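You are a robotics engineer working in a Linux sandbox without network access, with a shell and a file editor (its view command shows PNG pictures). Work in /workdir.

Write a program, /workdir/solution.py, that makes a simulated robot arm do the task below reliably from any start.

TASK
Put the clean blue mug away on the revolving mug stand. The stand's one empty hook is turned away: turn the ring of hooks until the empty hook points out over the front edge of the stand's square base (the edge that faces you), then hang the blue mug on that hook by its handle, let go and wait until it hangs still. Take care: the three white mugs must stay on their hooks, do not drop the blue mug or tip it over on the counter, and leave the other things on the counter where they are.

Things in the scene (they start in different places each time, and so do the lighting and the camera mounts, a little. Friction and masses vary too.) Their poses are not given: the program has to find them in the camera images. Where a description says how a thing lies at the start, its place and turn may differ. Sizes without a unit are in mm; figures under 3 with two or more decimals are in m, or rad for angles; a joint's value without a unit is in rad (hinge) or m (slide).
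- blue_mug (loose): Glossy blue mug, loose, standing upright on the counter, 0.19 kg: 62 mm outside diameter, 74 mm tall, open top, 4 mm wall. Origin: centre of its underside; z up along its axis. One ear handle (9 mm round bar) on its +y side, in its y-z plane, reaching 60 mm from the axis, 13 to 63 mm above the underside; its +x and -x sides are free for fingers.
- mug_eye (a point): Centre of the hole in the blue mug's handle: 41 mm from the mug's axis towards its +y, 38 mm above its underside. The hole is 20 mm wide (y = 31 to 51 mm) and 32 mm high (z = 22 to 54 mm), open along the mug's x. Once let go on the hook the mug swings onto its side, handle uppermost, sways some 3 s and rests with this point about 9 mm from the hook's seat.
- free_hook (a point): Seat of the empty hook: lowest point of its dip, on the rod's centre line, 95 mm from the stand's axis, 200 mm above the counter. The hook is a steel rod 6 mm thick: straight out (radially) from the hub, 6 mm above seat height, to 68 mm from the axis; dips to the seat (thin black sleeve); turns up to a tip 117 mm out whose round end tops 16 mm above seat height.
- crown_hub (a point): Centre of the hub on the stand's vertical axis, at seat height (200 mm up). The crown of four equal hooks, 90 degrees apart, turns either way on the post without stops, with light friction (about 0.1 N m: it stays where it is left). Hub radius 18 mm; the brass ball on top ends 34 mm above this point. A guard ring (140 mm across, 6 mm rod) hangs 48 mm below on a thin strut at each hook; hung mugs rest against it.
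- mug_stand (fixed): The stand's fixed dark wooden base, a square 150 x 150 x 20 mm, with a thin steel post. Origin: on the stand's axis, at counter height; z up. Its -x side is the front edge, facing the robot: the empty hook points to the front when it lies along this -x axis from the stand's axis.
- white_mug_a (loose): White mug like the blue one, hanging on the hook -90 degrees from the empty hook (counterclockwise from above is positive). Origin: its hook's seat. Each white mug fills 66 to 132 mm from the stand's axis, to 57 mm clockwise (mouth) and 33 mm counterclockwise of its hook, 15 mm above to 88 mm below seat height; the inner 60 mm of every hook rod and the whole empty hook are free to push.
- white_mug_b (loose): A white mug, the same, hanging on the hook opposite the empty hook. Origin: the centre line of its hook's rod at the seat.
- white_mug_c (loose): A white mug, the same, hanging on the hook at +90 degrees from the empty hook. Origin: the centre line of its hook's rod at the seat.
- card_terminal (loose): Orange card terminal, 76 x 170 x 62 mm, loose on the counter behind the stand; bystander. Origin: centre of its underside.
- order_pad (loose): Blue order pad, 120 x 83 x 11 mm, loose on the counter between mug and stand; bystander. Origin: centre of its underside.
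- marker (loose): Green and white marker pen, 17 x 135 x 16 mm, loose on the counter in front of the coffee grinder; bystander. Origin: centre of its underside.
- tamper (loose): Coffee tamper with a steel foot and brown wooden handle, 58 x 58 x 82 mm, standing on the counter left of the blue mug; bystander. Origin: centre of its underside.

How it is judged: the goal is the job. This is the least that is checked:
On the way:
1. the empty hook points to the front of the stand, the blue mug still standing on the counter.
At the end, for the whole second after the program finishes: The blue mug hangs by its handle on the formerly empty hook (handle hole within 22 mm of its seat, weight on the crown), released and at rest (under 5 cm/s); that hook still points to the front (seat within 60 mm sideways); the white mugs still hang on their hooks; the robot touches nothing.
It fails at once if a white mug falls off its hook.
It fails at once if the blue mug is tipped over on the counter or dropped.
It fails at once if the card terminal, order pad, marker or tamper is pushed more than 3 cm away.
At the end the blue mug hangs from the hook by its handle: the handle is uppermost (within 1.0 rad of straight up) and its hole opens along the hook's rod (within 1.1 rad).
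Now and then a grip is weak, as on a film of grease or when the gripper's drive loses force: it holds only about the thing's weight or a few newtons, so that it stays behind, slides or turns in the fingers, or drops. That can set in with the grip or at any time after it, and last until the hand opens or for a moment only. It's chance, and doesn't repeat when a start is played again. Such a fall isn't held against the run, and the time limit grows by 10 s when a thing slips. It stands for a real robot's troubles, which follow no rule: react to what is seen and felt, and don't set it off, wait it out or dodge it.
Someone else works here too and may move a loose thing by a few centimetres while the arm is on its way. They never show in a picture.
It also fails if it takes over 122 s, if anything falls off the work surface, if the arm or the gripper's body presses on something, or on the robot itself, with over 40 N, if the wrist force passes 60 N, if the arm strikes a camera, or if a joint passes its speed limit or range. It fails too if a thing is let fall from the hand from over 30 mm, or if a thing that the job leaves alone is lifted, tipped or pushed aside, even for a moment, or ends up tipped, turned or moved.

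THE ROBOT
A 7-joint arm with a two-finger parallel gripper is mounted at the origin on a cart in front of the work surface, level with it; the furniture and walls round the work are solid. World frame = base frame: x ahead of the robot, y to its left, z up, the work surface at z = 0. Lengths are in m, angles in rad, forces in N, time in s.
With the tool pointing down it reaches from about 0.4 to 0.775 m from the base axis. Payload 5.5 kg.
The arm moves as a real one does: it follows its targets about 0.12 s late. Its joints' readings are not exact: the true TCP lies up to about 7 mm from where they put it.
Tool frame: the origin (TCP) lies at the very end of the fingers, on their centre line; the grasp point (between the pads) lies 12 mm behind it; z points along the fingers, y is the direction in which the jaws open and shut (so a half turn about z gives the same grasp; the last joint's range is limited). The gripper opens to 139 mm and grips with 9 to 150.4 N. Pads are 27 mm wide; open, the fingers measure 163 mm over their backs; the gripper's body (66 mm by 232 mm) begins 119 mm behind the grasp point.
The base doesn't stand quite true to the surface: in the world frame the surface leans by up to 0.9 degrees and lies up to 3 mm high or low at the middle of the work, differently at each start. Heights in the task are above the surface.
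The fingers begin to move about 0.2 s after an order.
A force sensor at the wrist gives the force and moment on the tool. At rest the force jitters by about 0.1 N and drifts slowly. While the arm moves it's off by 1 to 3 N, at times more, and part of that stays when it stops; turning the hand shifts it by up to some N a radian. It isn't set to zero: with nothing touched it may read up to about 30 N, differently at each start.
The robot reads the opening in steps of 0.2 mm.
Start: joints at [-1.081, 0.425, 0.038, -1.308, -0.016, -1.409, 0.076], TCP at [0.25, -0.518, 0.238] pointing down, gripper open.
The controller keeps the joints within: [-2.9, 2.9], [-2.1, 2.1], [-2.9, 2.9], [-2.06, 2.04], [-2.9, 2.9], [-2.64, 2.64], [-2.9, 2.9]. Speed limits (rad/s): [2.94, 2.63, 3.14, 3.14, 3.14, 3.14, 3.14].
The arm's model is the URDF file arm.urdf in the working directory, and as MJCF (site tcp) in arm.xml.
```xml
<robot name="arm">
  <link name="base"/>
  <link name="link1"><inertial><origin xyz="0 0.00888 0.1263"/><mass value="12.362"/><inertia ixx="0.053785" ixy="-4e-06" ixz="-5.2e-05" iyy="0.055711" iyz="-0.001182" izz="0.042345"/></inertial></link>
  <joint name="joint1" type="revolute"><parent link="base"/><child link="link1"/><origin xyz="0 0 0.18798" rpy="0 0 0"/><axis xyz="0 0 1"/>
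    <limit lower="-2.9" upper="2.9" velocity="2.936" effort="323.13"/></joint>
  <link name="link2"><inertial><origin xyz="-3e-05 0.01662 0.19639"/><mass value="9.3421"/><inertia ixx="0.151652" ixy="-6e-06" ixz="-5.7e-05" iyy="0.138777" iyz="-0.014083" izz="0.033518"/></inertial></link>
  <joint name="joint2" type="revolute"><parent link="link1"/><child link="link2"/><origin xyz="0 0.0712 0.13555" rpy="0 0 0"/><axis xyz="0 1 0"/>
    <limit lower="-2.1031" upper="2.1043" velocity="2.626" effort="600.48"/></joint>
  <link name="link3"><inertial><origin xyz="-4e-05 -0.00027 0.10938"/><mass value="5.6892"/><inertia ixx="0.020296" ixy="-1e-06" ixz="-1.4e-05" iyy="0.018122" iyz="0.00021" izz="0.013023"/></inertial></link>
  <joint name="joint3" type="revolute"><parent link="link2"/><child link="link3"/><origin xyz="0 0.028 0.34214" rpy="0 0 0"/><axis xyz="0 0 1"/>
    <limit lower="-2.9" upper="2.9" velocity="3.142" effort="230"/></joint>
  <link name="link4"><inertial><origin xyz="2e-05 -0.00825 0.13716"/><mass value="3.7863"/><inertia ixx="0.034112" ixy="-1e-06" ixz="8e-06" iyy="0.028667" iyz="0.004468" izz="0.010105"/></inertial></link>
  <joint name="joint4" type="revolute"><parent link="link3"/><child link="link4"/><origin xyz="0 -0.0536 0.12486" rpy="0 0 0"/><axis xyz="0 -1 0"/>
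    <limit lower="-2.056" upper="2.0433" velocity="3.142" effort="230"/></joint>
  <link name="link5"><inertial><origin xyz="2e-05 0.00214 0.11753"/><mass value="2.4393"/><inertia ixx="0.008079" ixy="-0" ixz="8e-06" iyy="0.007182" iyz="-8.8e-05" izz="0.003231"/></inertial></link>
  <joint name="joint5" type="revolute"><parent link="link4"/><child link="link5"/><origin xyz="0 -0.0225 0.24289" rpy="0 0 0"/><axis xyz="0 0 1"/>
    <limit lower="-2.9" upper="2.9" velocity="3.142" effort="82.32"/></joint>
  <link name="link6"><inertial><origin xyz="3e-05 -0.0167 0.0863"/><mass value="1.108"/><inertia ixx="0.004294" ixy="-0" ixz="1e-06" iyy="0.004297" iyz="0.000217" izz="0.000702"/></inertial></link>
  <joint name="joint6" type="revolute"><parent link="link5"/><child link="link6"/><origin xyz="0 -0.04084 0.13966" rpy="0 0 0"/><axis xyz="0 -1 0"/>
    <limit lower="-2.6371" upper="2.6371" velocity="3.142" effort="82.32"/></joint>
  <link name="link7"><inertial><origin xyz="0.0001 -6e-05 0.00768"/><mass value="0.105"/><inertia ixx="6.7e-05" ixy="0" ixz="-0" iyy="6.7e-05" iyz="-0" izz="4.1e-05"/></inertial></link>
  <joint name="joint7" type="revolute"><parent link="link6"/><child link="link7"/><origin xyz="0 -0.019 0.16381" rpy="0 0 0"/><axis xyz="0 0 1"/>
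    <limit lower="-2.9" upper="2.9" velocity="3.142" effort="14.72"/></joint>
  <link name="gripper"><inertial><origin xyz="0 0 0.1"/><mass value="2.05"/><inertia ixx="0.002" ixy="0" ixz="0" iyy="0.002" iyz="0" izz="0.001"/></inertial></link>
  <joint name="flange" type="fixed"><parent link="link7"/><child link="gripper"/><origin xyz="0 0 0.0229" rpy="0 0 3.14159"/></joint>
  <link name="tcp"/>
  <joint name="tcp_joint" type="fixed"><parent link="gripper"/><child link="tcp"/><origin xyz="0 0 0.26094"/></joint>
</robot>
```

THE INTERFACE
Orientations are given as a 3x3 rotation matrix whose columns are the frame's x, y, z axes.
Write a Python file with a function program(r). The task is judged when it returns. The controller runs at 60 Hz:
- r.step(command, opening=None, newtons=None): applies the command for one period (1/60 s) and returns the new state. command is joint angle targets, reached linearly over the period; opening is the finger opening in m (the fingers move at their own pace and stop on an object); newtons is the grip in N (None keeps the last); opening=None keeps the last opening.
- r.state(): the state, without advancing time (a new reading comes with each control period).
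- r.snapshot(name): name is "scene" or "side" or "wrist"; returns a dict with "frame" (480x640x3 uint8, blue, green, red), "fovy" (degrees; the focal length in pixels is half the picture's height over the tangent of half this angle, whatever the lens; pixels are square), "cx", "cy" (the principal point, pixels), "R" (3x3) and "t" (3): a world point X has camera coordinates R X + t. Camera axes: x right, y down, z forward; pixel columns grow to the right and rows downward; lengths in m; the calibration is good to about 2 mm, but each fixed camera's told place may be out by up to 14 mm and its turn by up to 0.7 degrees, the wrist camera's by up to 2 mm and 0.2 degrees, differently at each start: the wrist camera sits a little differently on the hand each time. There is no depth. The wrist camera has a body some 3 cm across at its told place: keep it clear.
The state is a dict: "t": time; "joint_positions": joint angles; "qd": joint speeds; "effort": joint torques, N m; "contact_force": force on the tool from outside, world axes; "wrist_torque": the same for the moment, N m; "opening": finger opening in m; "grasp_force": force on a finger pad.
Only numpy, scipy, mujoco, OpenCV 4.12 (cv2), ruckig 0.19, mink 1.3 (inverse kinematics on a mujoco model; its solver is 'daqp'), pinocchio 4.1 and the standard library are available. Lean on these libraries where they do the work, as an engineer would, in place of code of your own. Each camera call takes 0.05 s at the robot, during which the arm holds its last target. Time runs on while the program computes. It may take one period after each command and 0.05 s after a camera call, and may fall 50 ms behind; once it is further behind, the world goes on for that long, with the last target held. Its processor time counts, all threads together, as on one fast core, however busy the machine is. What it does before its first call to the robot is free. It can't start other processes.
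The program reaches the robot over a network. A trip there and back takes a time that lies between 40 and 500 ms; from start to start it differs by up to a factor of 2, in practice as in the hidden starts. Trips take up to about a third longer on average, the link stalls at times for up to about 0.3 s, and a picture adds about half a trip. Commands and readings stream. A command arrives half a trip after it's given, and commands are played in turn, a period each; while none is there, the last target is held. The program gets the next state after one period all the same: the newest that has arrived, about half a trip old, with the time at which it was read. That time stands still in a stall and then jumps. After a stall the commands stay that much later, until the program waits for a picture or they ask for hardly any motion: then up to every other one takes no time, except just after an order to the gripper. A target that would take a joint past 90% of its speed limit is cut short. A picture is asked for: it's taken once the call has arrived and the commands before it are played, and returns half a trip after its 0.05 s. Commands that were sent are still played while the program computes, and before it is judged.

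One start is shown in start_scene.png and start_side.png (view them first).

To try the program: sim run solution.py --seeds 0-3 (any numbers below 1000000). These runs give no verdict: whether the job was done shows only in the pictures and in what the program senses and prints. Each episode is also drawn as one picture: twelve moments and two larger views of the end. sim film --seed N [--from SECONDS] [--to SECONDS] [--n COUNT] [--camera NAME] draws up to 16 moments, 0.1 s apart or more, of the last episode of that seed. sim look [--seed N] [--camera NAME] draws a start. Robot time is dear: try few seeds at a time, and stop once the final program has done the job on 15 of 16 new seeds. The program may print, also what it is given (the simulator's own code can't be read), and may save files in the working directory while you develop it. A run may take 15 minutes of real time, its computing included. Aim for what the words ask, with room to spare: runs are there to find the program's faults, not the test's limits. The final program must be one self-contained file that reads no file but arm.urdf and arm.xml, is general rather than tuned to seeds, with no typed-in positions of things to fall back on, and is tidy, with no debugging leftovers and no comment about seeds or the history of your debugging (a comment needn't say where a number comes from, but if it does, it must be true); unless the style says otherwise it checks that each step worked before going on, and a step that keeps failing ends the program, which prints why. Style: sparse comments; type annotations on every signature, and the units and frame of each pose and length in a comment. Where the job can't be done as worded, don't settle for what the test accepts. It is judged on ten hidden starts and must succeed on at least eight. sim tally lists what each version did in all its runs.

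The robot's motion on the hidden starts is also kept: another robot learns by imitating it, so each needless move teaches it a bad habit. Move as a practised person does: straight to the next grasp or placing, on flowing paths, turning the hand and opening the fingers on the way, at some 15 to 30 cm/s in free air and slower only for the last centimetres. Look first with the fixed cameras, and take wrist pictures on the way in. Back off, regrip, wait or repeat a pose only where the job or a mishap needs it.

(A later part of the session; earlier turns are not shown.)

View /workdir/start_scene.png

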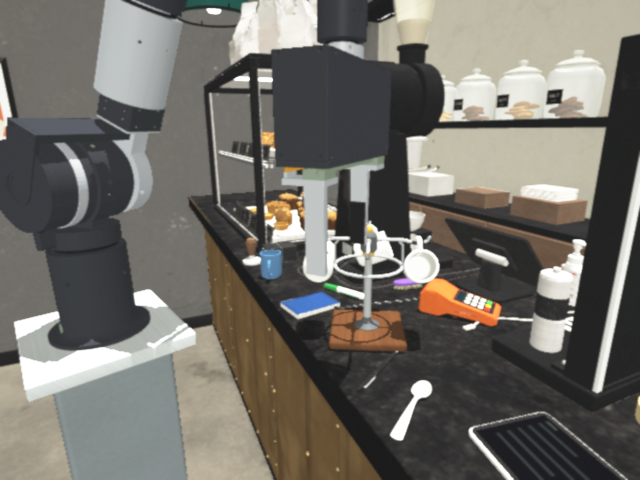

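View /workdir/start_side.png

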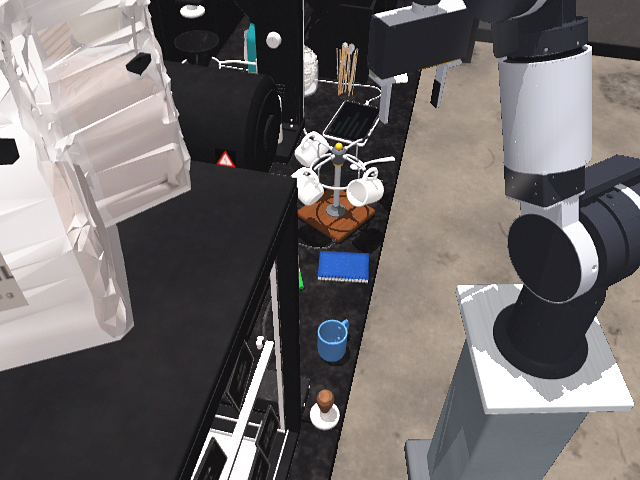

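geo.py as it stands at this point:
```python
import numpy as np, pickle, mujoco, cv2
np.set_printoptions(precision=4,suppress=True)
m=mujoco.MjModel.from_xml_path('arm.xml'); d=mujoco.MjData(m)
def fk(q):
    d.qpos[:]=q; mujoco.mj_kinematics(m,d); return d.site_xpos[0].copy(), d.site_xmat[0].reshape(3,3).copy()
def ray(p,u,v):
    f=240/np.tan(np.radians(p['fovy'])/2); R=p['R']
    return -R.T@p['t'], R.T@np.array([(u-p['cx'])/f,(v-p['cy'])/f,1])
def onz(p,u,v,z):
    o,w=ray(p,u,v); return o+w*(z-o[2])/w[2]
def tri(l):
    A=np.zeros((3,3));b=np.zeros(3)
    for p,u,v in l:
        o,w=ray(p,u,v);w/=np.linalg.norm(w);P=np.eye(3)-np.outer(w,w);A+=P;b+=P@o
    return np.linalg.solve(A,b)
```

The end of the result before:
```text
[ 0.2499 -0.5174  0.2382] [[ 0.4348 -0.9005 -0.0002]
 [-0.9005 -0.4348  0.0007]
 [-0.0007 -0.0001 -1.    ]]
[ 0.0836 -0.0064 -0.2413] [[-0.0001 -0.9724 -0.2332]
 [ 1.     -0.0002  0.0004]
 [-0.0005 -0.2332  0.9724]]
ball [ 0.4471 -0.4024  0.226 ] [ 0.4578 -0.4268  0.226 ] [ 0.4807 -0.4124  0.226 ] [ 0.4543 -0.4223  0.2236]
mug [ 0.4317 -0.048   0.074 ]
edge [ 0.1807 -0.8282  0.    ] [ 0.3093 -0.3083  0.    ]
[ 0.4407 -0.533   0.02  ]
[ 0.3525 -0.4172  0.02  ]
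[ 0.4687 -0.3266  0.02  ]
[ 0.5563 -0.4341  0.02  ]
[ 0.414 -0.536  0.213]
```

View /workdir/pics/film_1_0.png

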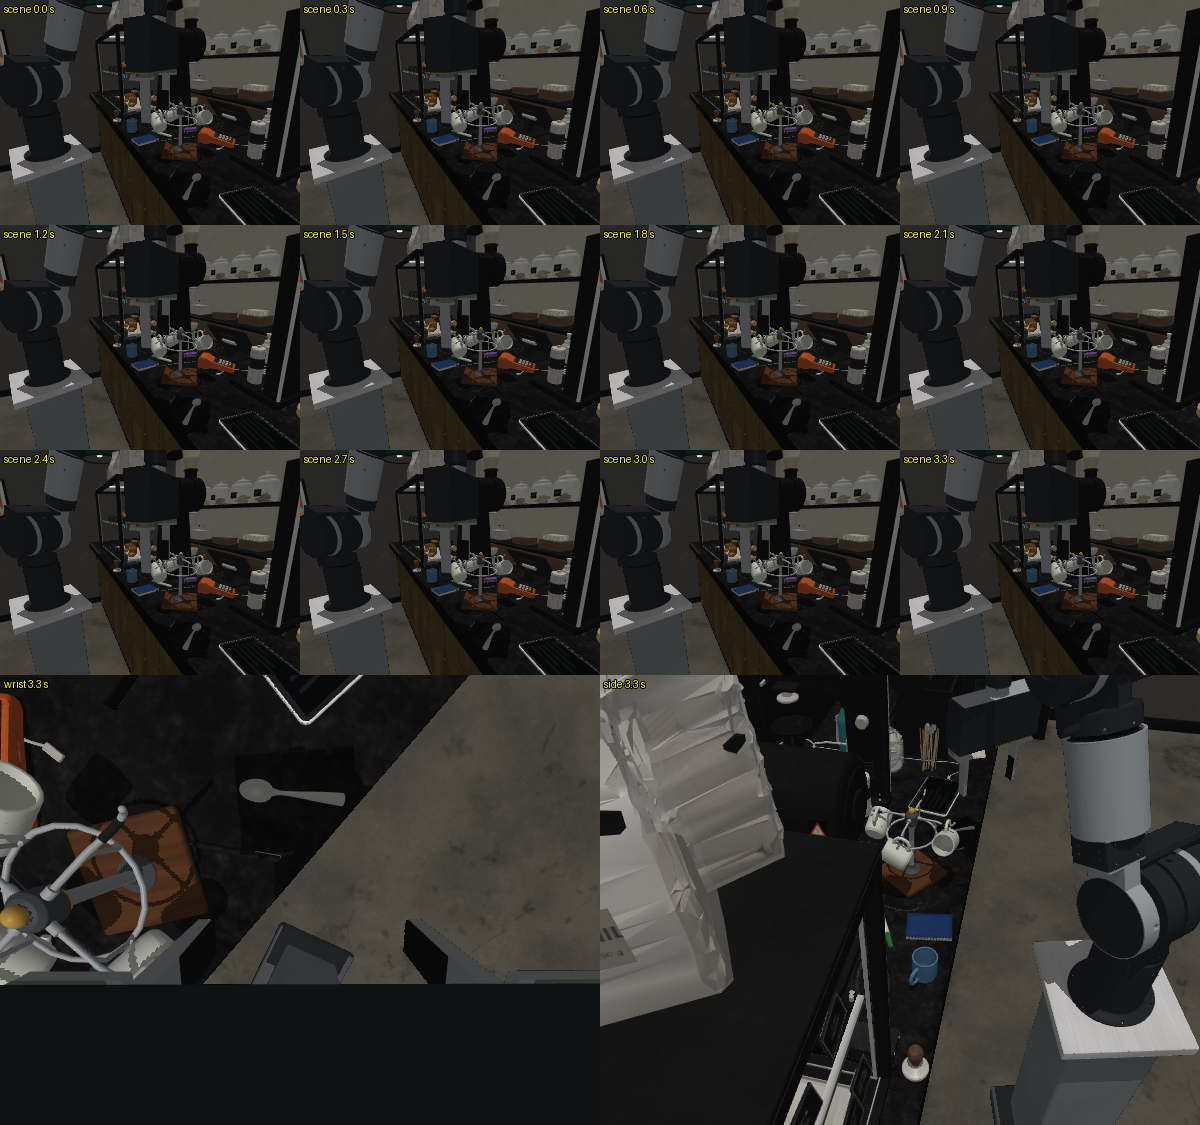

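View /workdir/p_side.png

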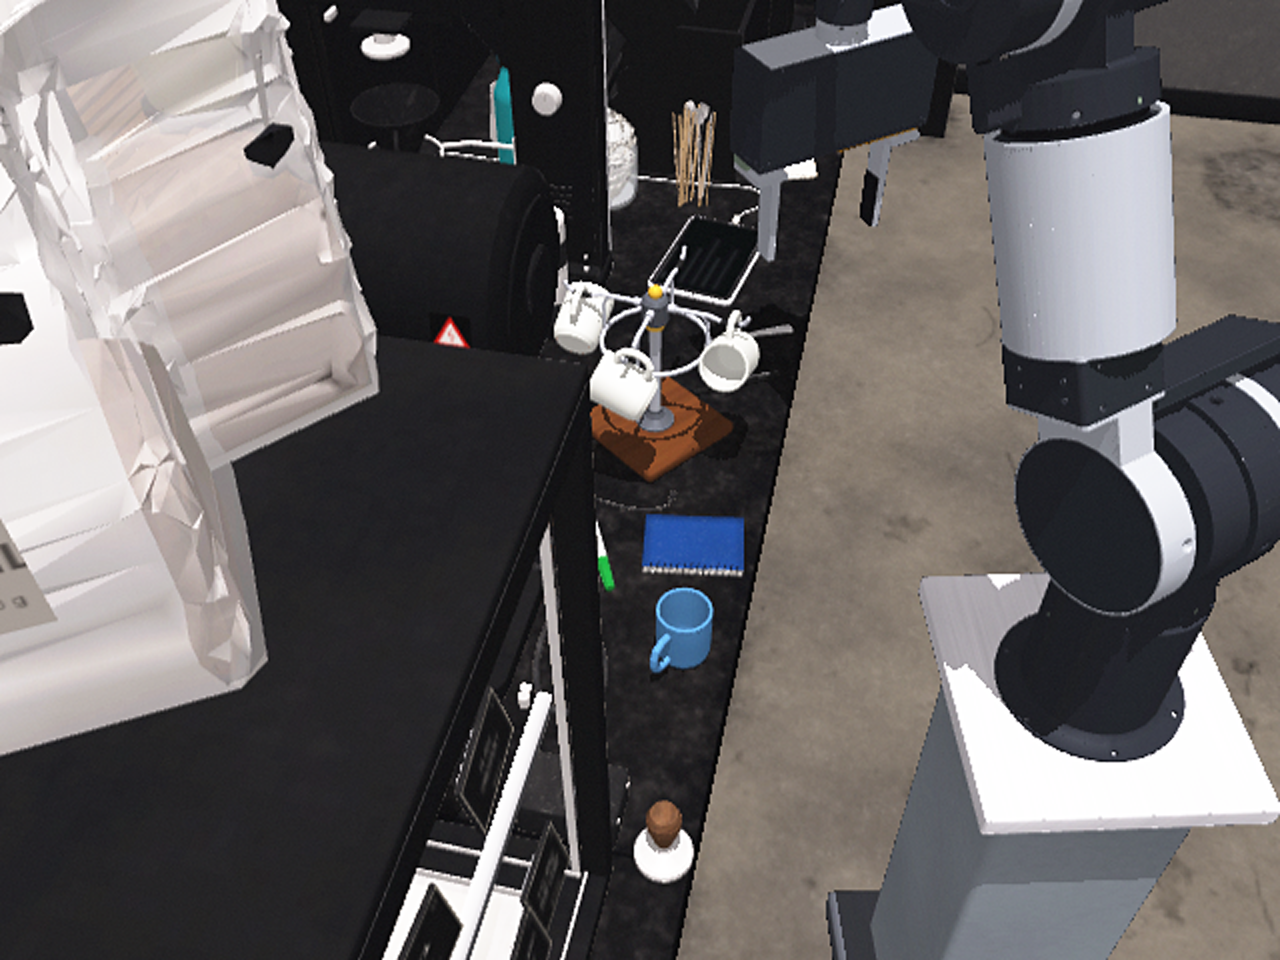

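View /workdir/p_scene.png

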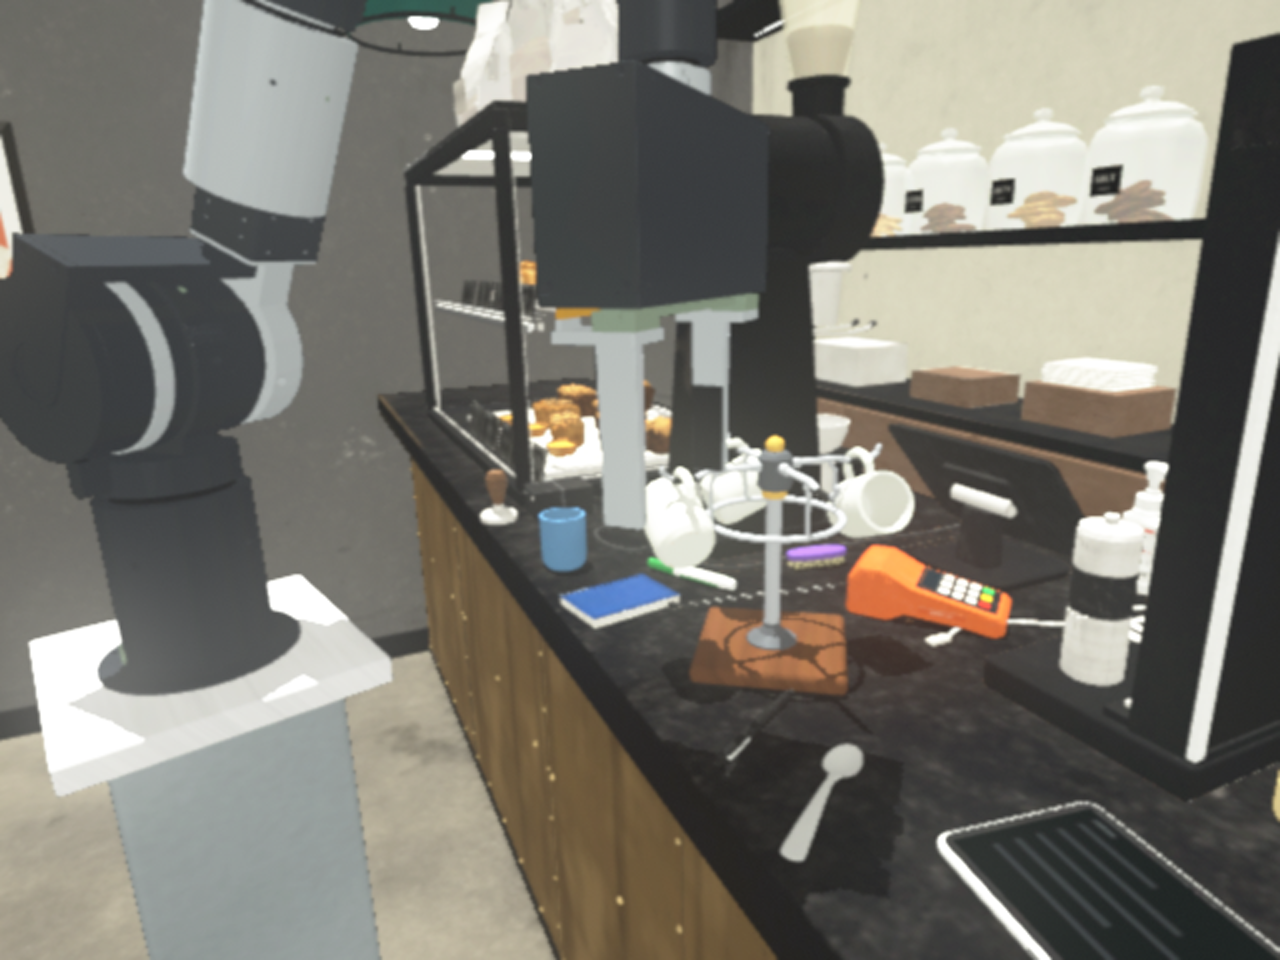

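```bash
cd /workdir; python -c "
from geo import *
o=pickle.load(open('data/probe.pkl','rb'))
S=o['side'];C=o['scene']
def T(a,b): return tri([(S,a[0]/2,a[1]/2),(C,b[0]/2,b[1]/2)])
print('case top corner',T((590,360),(500,105)))
print('case foot',T((605,875),(525,490)), onz(S,302,437,0),onz(C,262,245,0))
print('tamper',T((664,820),(497,482)))
print('mug',T((684,610),(563,513)))
print('pad',T((695,540),(620,598)))
print('machine foot',onz(C,1190/2,795/2,0),onz(C,985/2,680/2,0),onz(S,300,141,0))
print('grinder foot',onz(C,670/2,500/2,0),onz(C,820/2,500/2,0))
for z in (.3,.35,.4,.45): print(z,onz(S,545/2,255/2,z))
for y in (-.2,-.15,-.1,-.05,0):
  for uv in [(870,180),(690,180),(820,80)]:
    oo,w=ray(C,uv[0]/2,uv[1]/2); print(oo+w*(y-oo[1])/w[1],end=' ')
  print()
"
```

```text
case top corner [0.5301 0.1837 0.6363]
case foot [0.5362 0.2219 0.0401] [0.5226 0.2107 0.    ] [0.6315 0.3567 0.    ]
tamper [0.4748 0.1907 0.0749]
mug [ 0.4415 -0.0507  0.08  ]
pad [ 0.415  -0.209   0.0106]
machine foot [ 0.5209 -0.7941  0.    ] [ 0.5741 -0.6027  0.    ] [ 0.5126 -0.7286  0.    ]
grinder foot [0.7774 0.0963 0.    ] [ 0.9549 -0.0979  0.    ]
0.3 [ 0.5734 -0.3764  0.3   ]
0.35 [ 0.5695 -0.3057  0.35  ]
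0.4 [ 0.5657 -0.2351  0.4   ]
0.45 [ 0.5619 -0.1644  0.45  ]
[ 0.929  -0.2     0.5141] [ 0.5708 -0.2     0.5035] [ 0.8114 -0.2     0.6362] 
[ 0.9993 -0.15    0.5213] [ 0.6172 -0.15    0.51  ] [ 0.8739 -0.15    0.6517] 
[ 1.0697 -0.1     0.5285] [ 0.6636 -0.1     0.5166] [ 0.9364 -0.1     0.6671] 
[ 1.1401 -0.05    0.5358] [ 0.71   -0.05    0.5231] [ 0.9989 -0.05    0.6825] 
[1.2104 0.     0.543 ] [0.7564 0.     0.5297] [1.0614 0.     0.6979]
```

```bash
cd /workdir; (for s in $(seq 12 47); do for c in side; do p=$(sim look --seed $s --camera $c | awk '{print $2}'); mv $p looks/${c}_$s.png; done; done); python -c "
import cv2,numpy as np
ims=[cv2.resize(cv2.imread(f'looks/side_{s}.png')[110:420,270:410],None,fx=1.15,fy=1.15) for s in range(12,48)]
cv2.imwrite('m_side.png',np.vstack([np.hstack(ims[i:i+12]) for i in range(0,36,12)]))
for s in range(0,48,2):
    im=cv2.imread(f'looks/side_{s}.png');h=cv2.cvtColor(im,cv2.COLOR_BGR2HSV)[240:420,290:400]
    k=(h[...,0]>90)&(h[...,0]<125)&(h[...,1]>80)&(h[...,2]>60)
    print(s,np.bincount(h[...,0][k],minlength=125)[96:118])
"
```

View /workdir/m_side.png

```text
0 [  0   0   0   2  12  24  41  37 143 562 232  15   1 291 919 108   9   3
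   1   0   0   0]
2 [  0   0   0   0   0   1  19  92 591 214  28   5   3  93 931 157  11   2
   0   0   0   0]
4 [  0   0   0   0   0   0   6  31  85 297 457  95   4 106 935 207  21   8
   0   1   0   0]
6 [  0   0   0   2   6  10  11  40  24  45 402 411  43  36 985 272  27   9
   1   0   0   0]
8 [  0   0   0   0   0   0   3  85 273 489 209  25   7 131 954 190  25   7
   2   0   0   0]
10 [  0   0   0   0   0   0   0   0   2  10  72 190 527 332 796 463  61  11
   5   0   0   0]
12 [ 14  16  14  13   4  14   9  10  92 603 211  14  17 635 580  95  11   6
   0   0   0   0]
14 [  0   0   0   1   1   4  18  25  51 496 463  55   6 109 630 444  62   2
   0   0   0   0]
16 [ 14  22  10   8   3   3  11  13  29 319 438 120  45 884 380  41   9   3
   1   0   1   0]
18 [  0   0   0   1   0   1  11  29  80 345 462 109  11 193 758 289  39   3
   1   0   1   0]
20 [  0   0   0   0   0   0   0   0 327 624  77  17   8 140 657 429  43   8
   0   0   1   0]
22 [  0   3   7  10  21  21  28  45 195 545 220  37   6  62 662 491  77  27
   8   3   0   0]
24 [  0   2   0   5   9  22  30  19  84 392 320  60   5 604 610  53  14   1
   1   0   0   0]
26 [  0   0   0   0   0   4  16   9  27  38 183 539 239 113 765 428  22   3
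   2   0   0   0]
28 [  0   7   9  14  20  31   9  12  30 116 647 239  32 353 755 162  24   2
   1   1   0   0]
30 [ 10   3   6   7  11   9  15  11  16 392 531  58  16 355 638 322  40   3
   2   3   1   0]
32 [ 12   6   6  16  22   7   7  12  17  17 129 611 232 377 868  89  19   6
   0   1   0   0]
34 [  0   0   0   0   0   4   8  27  32  64 293 401 130  19 407 434 249  63
  16   4   3   2]
36 [  0   0   0   0   0   3   6  15  34  31 131 506 319 280 931 157  12  10
   2   2   1   0]
38 [  1  11   6   6  20  15  13  12  17  31 289 485 100 229 970  76  10   6
   2   0   0   1]
40 [  0   0   0   0   0   0   0  10  15  86 410 448  73  54 855 386  24   5
   1   0   0   0]
42 [  0   0   0   0   0   6   2  13  35  35 266 506  96 287 867  96   5   0
   0   0   0   0]
44 [  5   6  11  17  12  13  14  13  68 470 333  30   7  19 652 557  82  14
   6   6   1   0]
46 [  0   0   0   1   5   3   5  13  20  22 189 530 220 106 479 503 201  21
   3   0   1   0]
```

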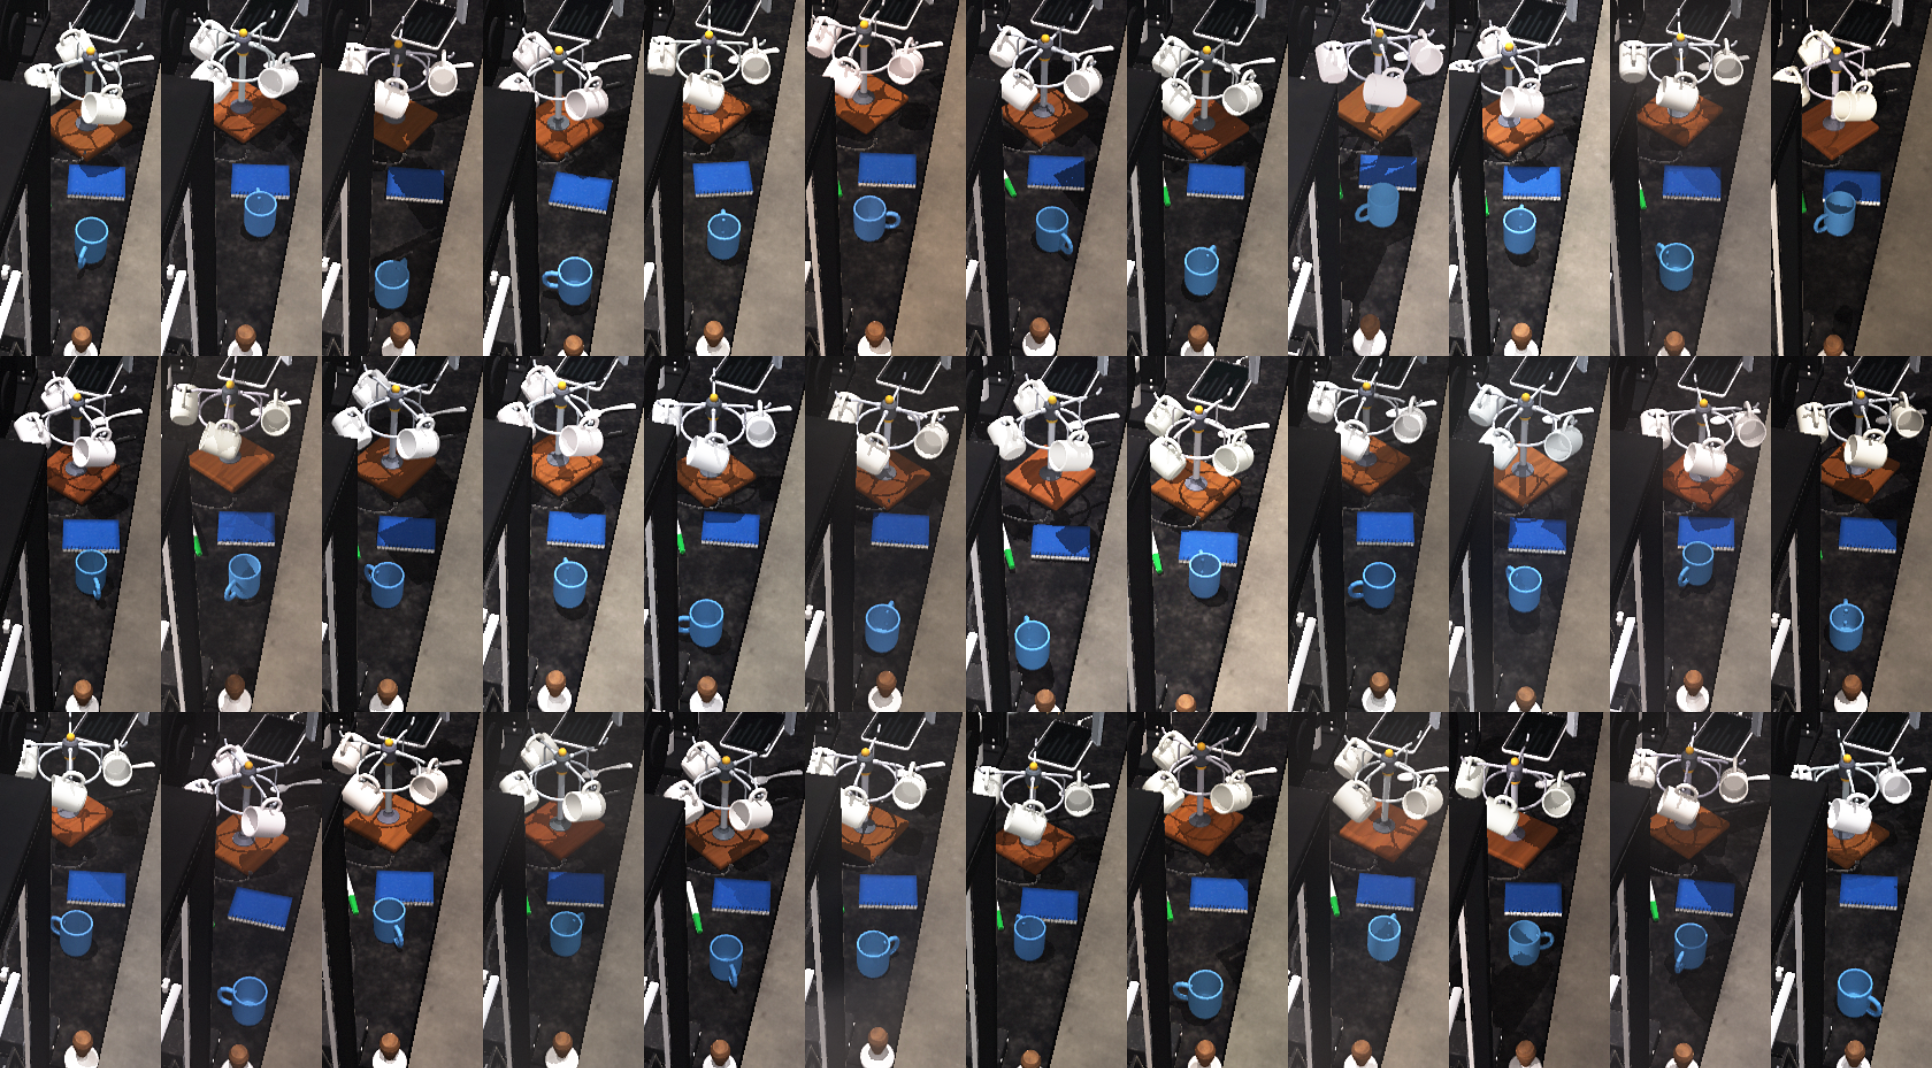

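```bash
cd /workdir; cat > p_motion.py <<'E'
from dataclasses import dataclass
from typing import Any, Callable
import cv2, mink, mujoco, ruckig
import numpy as np
Array=np.ndarray
DT=1/60
def rot_z(a):
    c,s=np.cos(a),np.sin(a); return np.array([[c,-s,0],[s,c,0],[0,0,1.]])
def tool_down(yaw): return rot_z(yaw)@np.diag([1.,-1,-1])
def wrap(a): return (a+np.pi)%(2*np.pi)-np.pi
class Arm:
    def __init__(s,r):
        s.r=r; s.model=mujoco.MjModel.from_xml_path('arm.xml')
        s.cfg=mink.Configuration(s.model)
        s.task=mink.FrameTask('tcp','site',1.0,0.5)
        s.post=mink.PostureTask(s.model,cost=[0,0,0.02,0,0,0,0],gain=0.02); s.post.set_target(np.zeros(7))
        s.lim=[mink.ConfigurationLimit(s.model,min_distance_from_limits=0.02)]
        s.state=r.state(); s.cfg.update(np.array(s.state['joint_positions']))
        T=s.cfg.get_transform_frame_to_world('tcp','site').as_matrix()
        s.pose=np.r_[T[:3,3],np.arctan2(T[1,0],T[0,0])]
    def send(s,p,**k):
        s.task.set_target(mink.SE3.from_rotation_and_translation(mink.SO3.from_matrix(tool_down(p[3])),p[:3]))
        for _ in range(2):
            s.cfg.integrate_inplace(mink.solve_ik(s.cfg,[s.task,s.post],DT,'daqp',1e-6,limits=s.lim),DT)
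        s.pose=p; s.state=s.r.step(s.cfg.q.copy(),**k)
    def go(s,g,v=0.25,**k):
        g=np.array(g,float);a=s.pose.copy()
        n=int(60*max(1.9*np.linalg.norm(g[:3]-a[:3])/v,abs(g[3]-a[3]),0.5))
        for i in range(1,n+1):
            u=i/n; s.send(a+(g-a)*u**3*(10-15*u+6*u*u),**(k if i==1 else {}))
E
cat p_motion.py > probe2.py; cat >> probe2.py <<'E'
import pickle,time,os
def onz(p,u,v,z):
    f=240/np.tan(np.radians(p['fovy'])/2); R=p['R']
    o,w=-R.T@p['t'], R.T@np.array([(u-p['cx'])/f,(v-p['cy'])/f,1]); return o+w*(z-o[2])/w[2]
def program(r):
    A=Arm(r); out={}
    def snap(k,n):
        p=r.snapshot(n); p['q']=r.state()['joint_positions'];p['cmd']=A.pose.copy(); out[k]=p; return p
    S=snap('side','side'); snap('scene','scene')
    h=cv2.cvtColor(S['frame'],cv2.COLOR_BGR2HSV)
    k=cv2.inRange(h,(16,130,130),(32,255,255)); k[:110]=0;k[200:]=0;k[:,:300]=0;k[:,380:]=0
    n,l,st,c=cv2.connectedComponentsWithStats(k); b=onz(S,*c[1+st[1:,4].argmax()],.226)
    k=cv2.inRange(h,(96,90,60),(107,255,255)); k[:260]=0;k[420:]=0;k[:,:300]=0;k[:,390:]=0
    n,l,st,c=cv2.connectedComponentsWithStats(k); m=onz(S,*c[1+st[1:,4].argmax()],.04)
    print(b,m)
    t=time.process_time()
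    A.go([b[0]-.09,b[1]-.02,.30,0.0],opening=0.0); print('cpu',time.process_time()-t); snap('view','wrist')
    A.go([b[0]-.07,b[1]+.05,.26,0.0]); snap('view2','wrist'); snap('scene2','scene')
    A.go([b[0]-.075,b[1]+.125,.26,-2.32],opening=.139); snap('pre','wrist');snap('side2','side');snap('scene3','scene')
    A.go([.39,-.2,.20,-1.]);
    A.go([m[0],m[1],.13,0.]); snap('mug','wrist');snap('scene4','scene');snap('side3','side')
    print(A.cfg.q)
    i=len(os.listdir('data')); pickle.dump(out,open(f'data/v{time.time_ns()}.pkl','wb'))
E
sim run probe2.py --seeds 1-3; ls data
```

```text
seed 1: ran (13.88 s)
  peaks (forces smoothed over 0.04 s; joint_speed as a share of its limit): {'wrist_N': 2.44, 'joint_speed': 0.63}
  printed:
    [ 0.43697036 -0.38141529  0.226     ] [0.4574076 0.0444384 0.04     ]
    cpu 0.058538649
    [ 1.76709562e-01  2.79438413e-01  2.10927426e-04 -1.82551090e+00
     -6.75928344e-05 -1.03664335e+00  1.76949374e-01]
seed 2: ran (14.34 s)
  peaks (forces smoothed over 0.04 s; joint_speed as a share of its limit): {'wrist_N': 2.44, 'joint_speed': 0.62}; upsets: ['blue_mug was moved 19 mm at 11.0 s']
  printed:
    [ 0.46303267 -0.40074306  0.226     ] [ 0.45314457 -0.08357603  0.04      ]
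    cpu 0.06377095699999996
    [-1.02833575e-01  2.81752983e-01  3.28895903e-04 -1.82227979e+00
     -1.06188962e-04 -1.03755989e+00 -1.02461015e-01]
seed 3: ran (14.74 s)
  peaks (forces smoothed over 0.04 s; joint_speed as a share of its limit): {'wrist_N': 2.45, 'joint_speed': 0.62}; upsets: ['blue_mug was moved 25 mm at 10.6 s']
  printed:
    [ 0.41481664 -0.43063223  0.226     ] [0.4358299  0.04900706 0.04      ]
    cpu 0.05961434999999998
    [ 1.95669851e-01  2.39210175e-01  2.09269604e-04 -1.88043549e+00
     -5.81196973e-05 -1.02194700e+00  1.95906137e-01]
seed 1 drawn, picture: /workdir/pics/film_4_1.png
seed 2 drawn, picture: /workdir/pics/film_4_2.png
seed 3 drawn, picture: /workdir/pics/film_4_3.png
3 run
probe.pkl
v1799214291549305696.pkl
v1799214293353202478.pkl
v1799214295035773838.pkl
```

```bash
cd /workdir; python -c "
from geo import *
import glob
D=[pickle.load(open(f,'rb')) for f in sorted(glob.glob('data/v*.pkl'))]
cv2.imwrite('m.png',np.vstack([np.hstack([o[k]['frame'][:340] for o in D]) for k in ['view','view2','pre','mug']]))
cv2.imwrite('m2.png',np.vstack([np.hstack([D[1][k]['frame'] for k in ks]) for ks in [['scene2','scene3','scene4'],['side','side2','side3']]]))
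for o in D:
  for k in ['view','view2','pre','mug']:
    w=o[k];p,R=fk(w['q']);c,s=np.cos(w['cmd'][3]),np.sin(w['cmd'][3]);Rc=np.array([[c,s,0],[s,-c,0],[0,0,-1]])
    print(k,R.T@(-w['R'].T@w['t']-p), cv2.Rodrigues(R.T@w['R'].T)[0].ravel(),p-w['cmd'][:3],w['fovy'],w['cx'],w['cy'])
"
```

View /workdir/m.png

View /workdir/m2.png

```text
view [ 0.0837 -0.0049 -0.2409] [-0.1839 -0.1842  1.5739] [ 0.0003 -0.     -0.0005] 65.7418972294377 323.00051309371474 237.68209493791983
view2 [ 0.0827 -0.0055 -0.2432] [-0.1853 -0.1847  1.5602] [0.0006 0.0001 0.0011] 65.7418972294377 323.00051309371474 237.68209493791983
pre [ 0.0836 -0.0072 -0.2409] [-0.186  -0.1829  1.5571] [-0.0001 -0.0001 -0.0003] 65.7418972294377 323.00051309371474 237.68209493791983
mug [ 0.0833 -0.0057 -0.2412] [-0.1855 -0.1852  1.5659] [-0.     -0.0002  0.0002] 65.7418972294377 323.00051309371474 237.68209493791983
view [ 0.0835 -0.0045 -0.2407] [-0.1838 -0.1849  1.5786] [ 0.0003 -0.0001 -0.    ] 65.7418972294377 323.00051309371474 237.68209493791983
view2 [ 0.0819 -0.0029 -0.2439] [-0.1851 -0.1859  1.5616] [0.0005 0.0001 0.0012] 65.7418972294377 323.00051309371474 237.68209493791983
pre [ 0.0836 -0.0072 -0.241 ] [-0.1861 -0.183   1.5567] [ 0.     -0.     -0.0002] 65.7418972294377 323.00051309371474 237.68209493791983
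mug [ 0.0833 -0.0057 -0.2412] [-0.1856 -0.1851  1.5658] [-0.     -0.0004  0.0002] 65.7418972294377 323.00051309371474 237.68209493791983
view [ 0.0834 -0.0053 -0.2408] [-0.1839 -0.1841  1.5735] [ 0.0001  0.0001 -0.    ] 65.7418972294377 323.00051309371474 237.68209493791983
view2 [ 0.0821 -0.0031 -0.2437] [-0.1853 -0.1864  1.5606] [0.0005 0.0001 0.0006] 65.7418972294377 323.00051309371474 237.68209493791983
pre [ 0.0835 -0.0072 -0.2408] [-0.1862 -0.1826  1.5567] [-0.0001 -0.0001 -0.0003] 65.7418972294377 323.00051309371474 237.68209493791983
mug [ 0.083  -0.0045 -0.2417] [-0.1848 -0.1867  1.5758] [0.     0.0004 0.0003] 65.7418972294377 323.00051309371474 237.68209493791983
```

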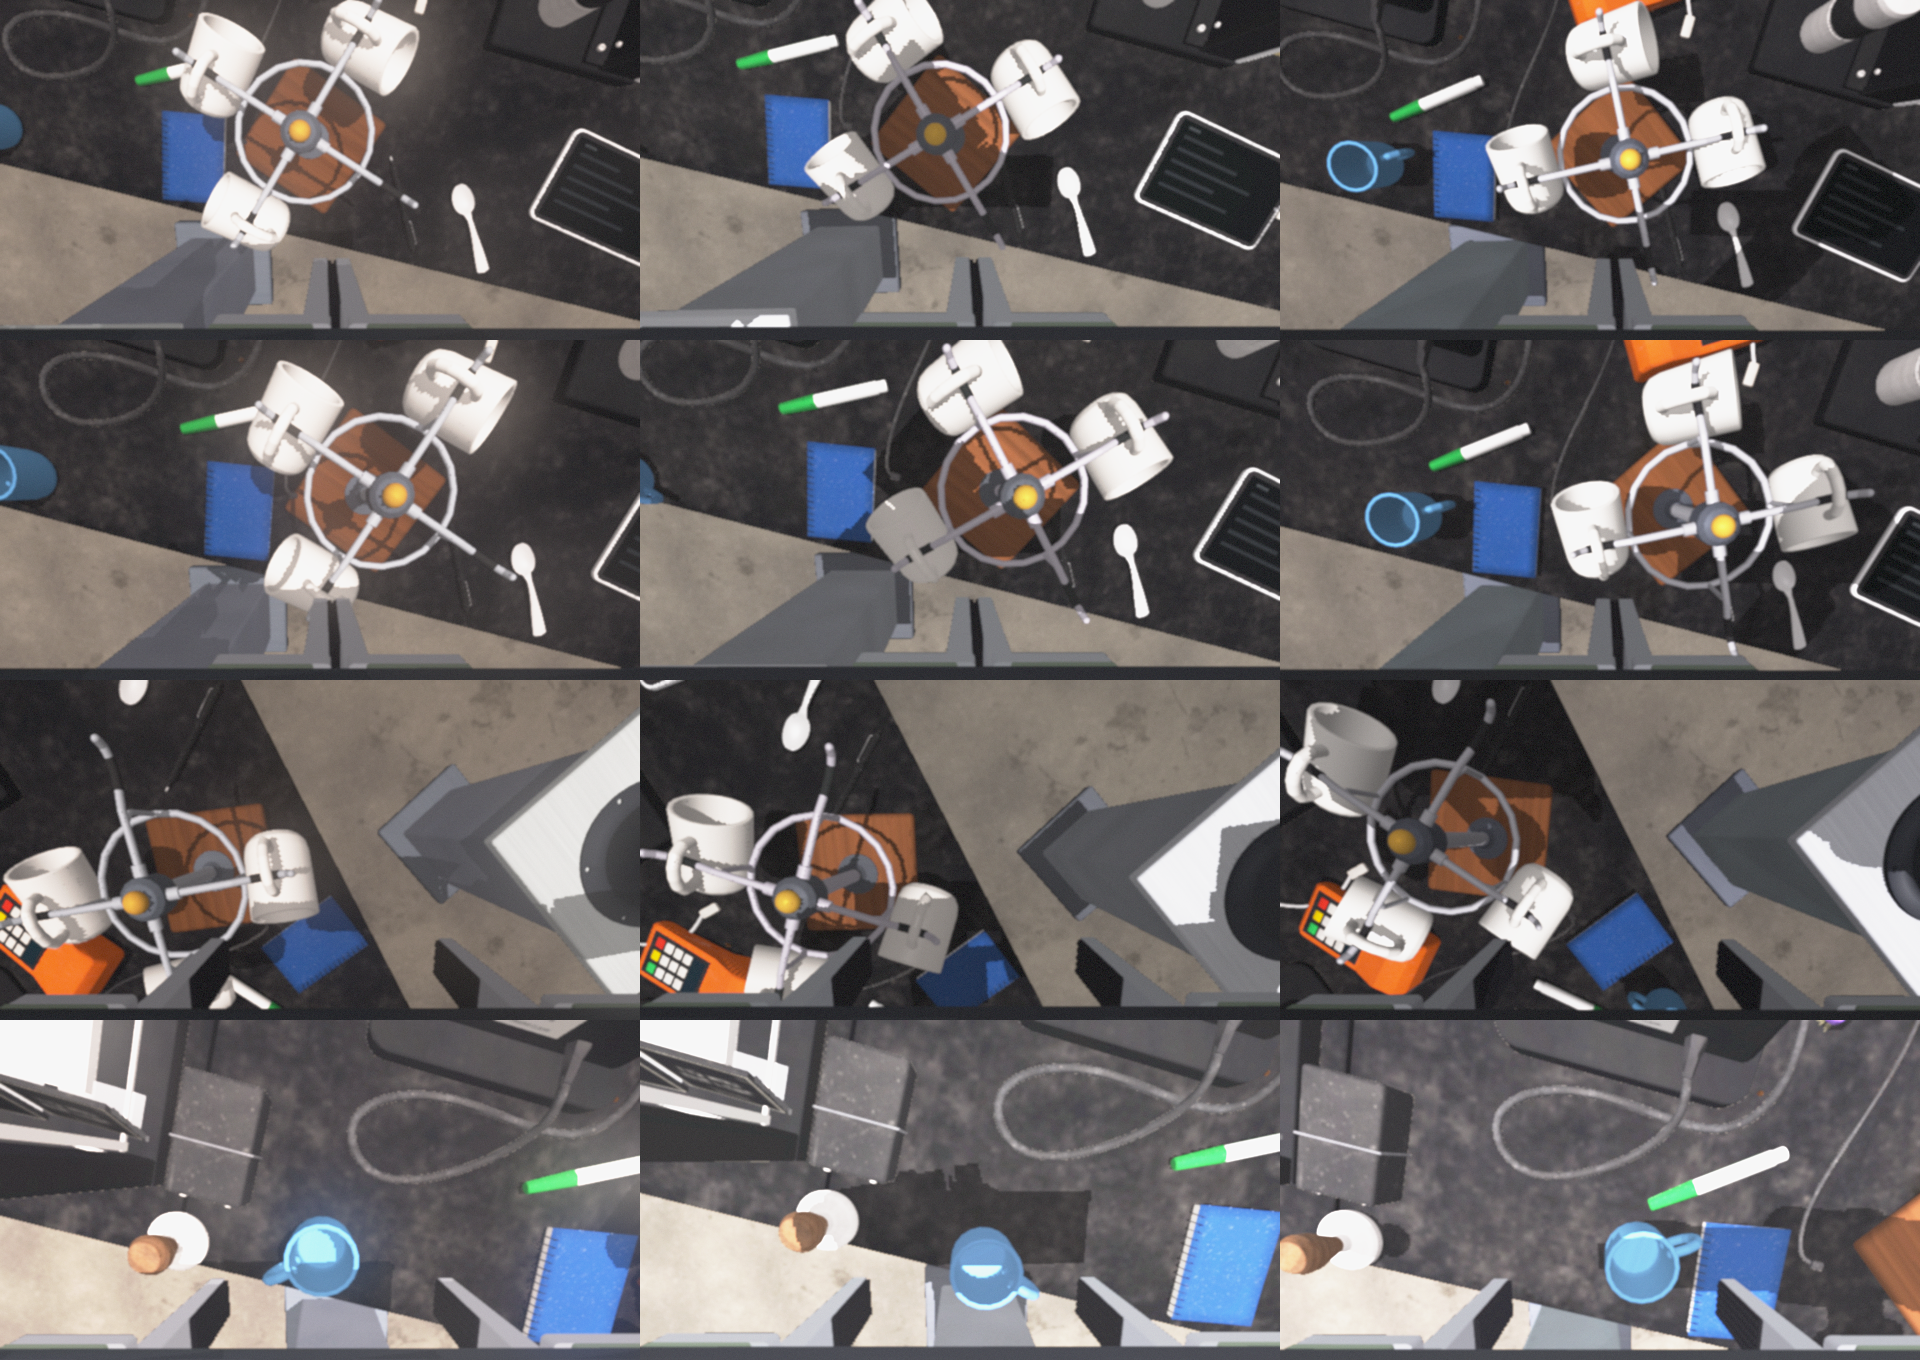

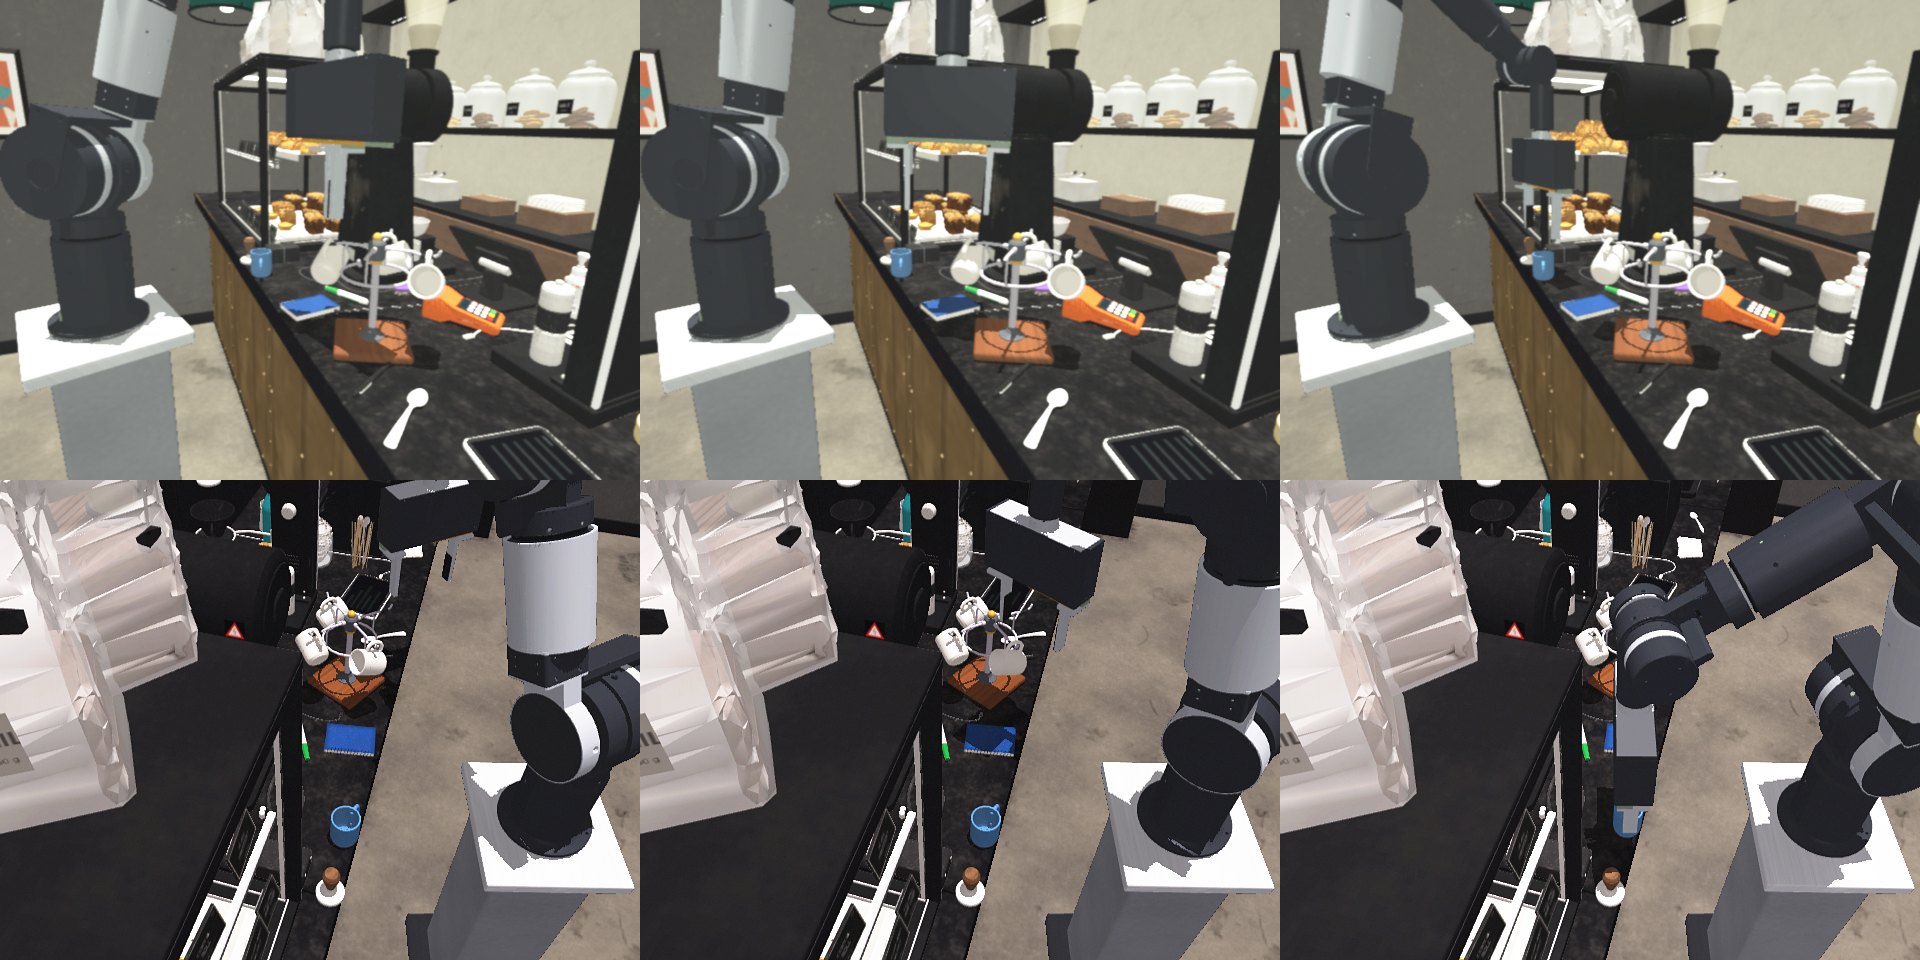

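```bash
cd /workdir; python -c "
from geo import *
import glob
D=[pickle.load(open(f,'rb')) for f in sorted(glob.glob('data/v*.pkl'))]
g=lambda im:(255*(im/255.)**.5).astype('uint8')
o=D[1]
cv2.imwrite('m.png',np.hstack([cv2.resize(g(o['scene4']['frame'][20:260,280:480]),None,fx=4,fy=4),cv2.resize(g(o['side']['frame'][20:260,130:330]),None,fx=4,fy=4)]))
w=D[0]['mug'];print('case',onz(w,160,178,0),onz(w,157,170,.04), 'block',onz(w,245,185,0), 'tamper',onz(w,178,220,.01))
w=D[1]['mug'];print('case',onz(w,165,152,0),onz(w,162,140,.04),'tamper',onz(w,187,202,.01))
"
```

View /workdir/m.png

```text
case [0.5128 0.2112 0.    ] [0.5228 0.1957 0.04  ] block [0.5056 0.1274 0.    ] tamper [0.4723 0.1934 0.01  ]
case [0.5164 0.208  0.    ] [0.5267 0.1929 0.04  ] tamper [0.4687 0.1872 0.01  ]
```

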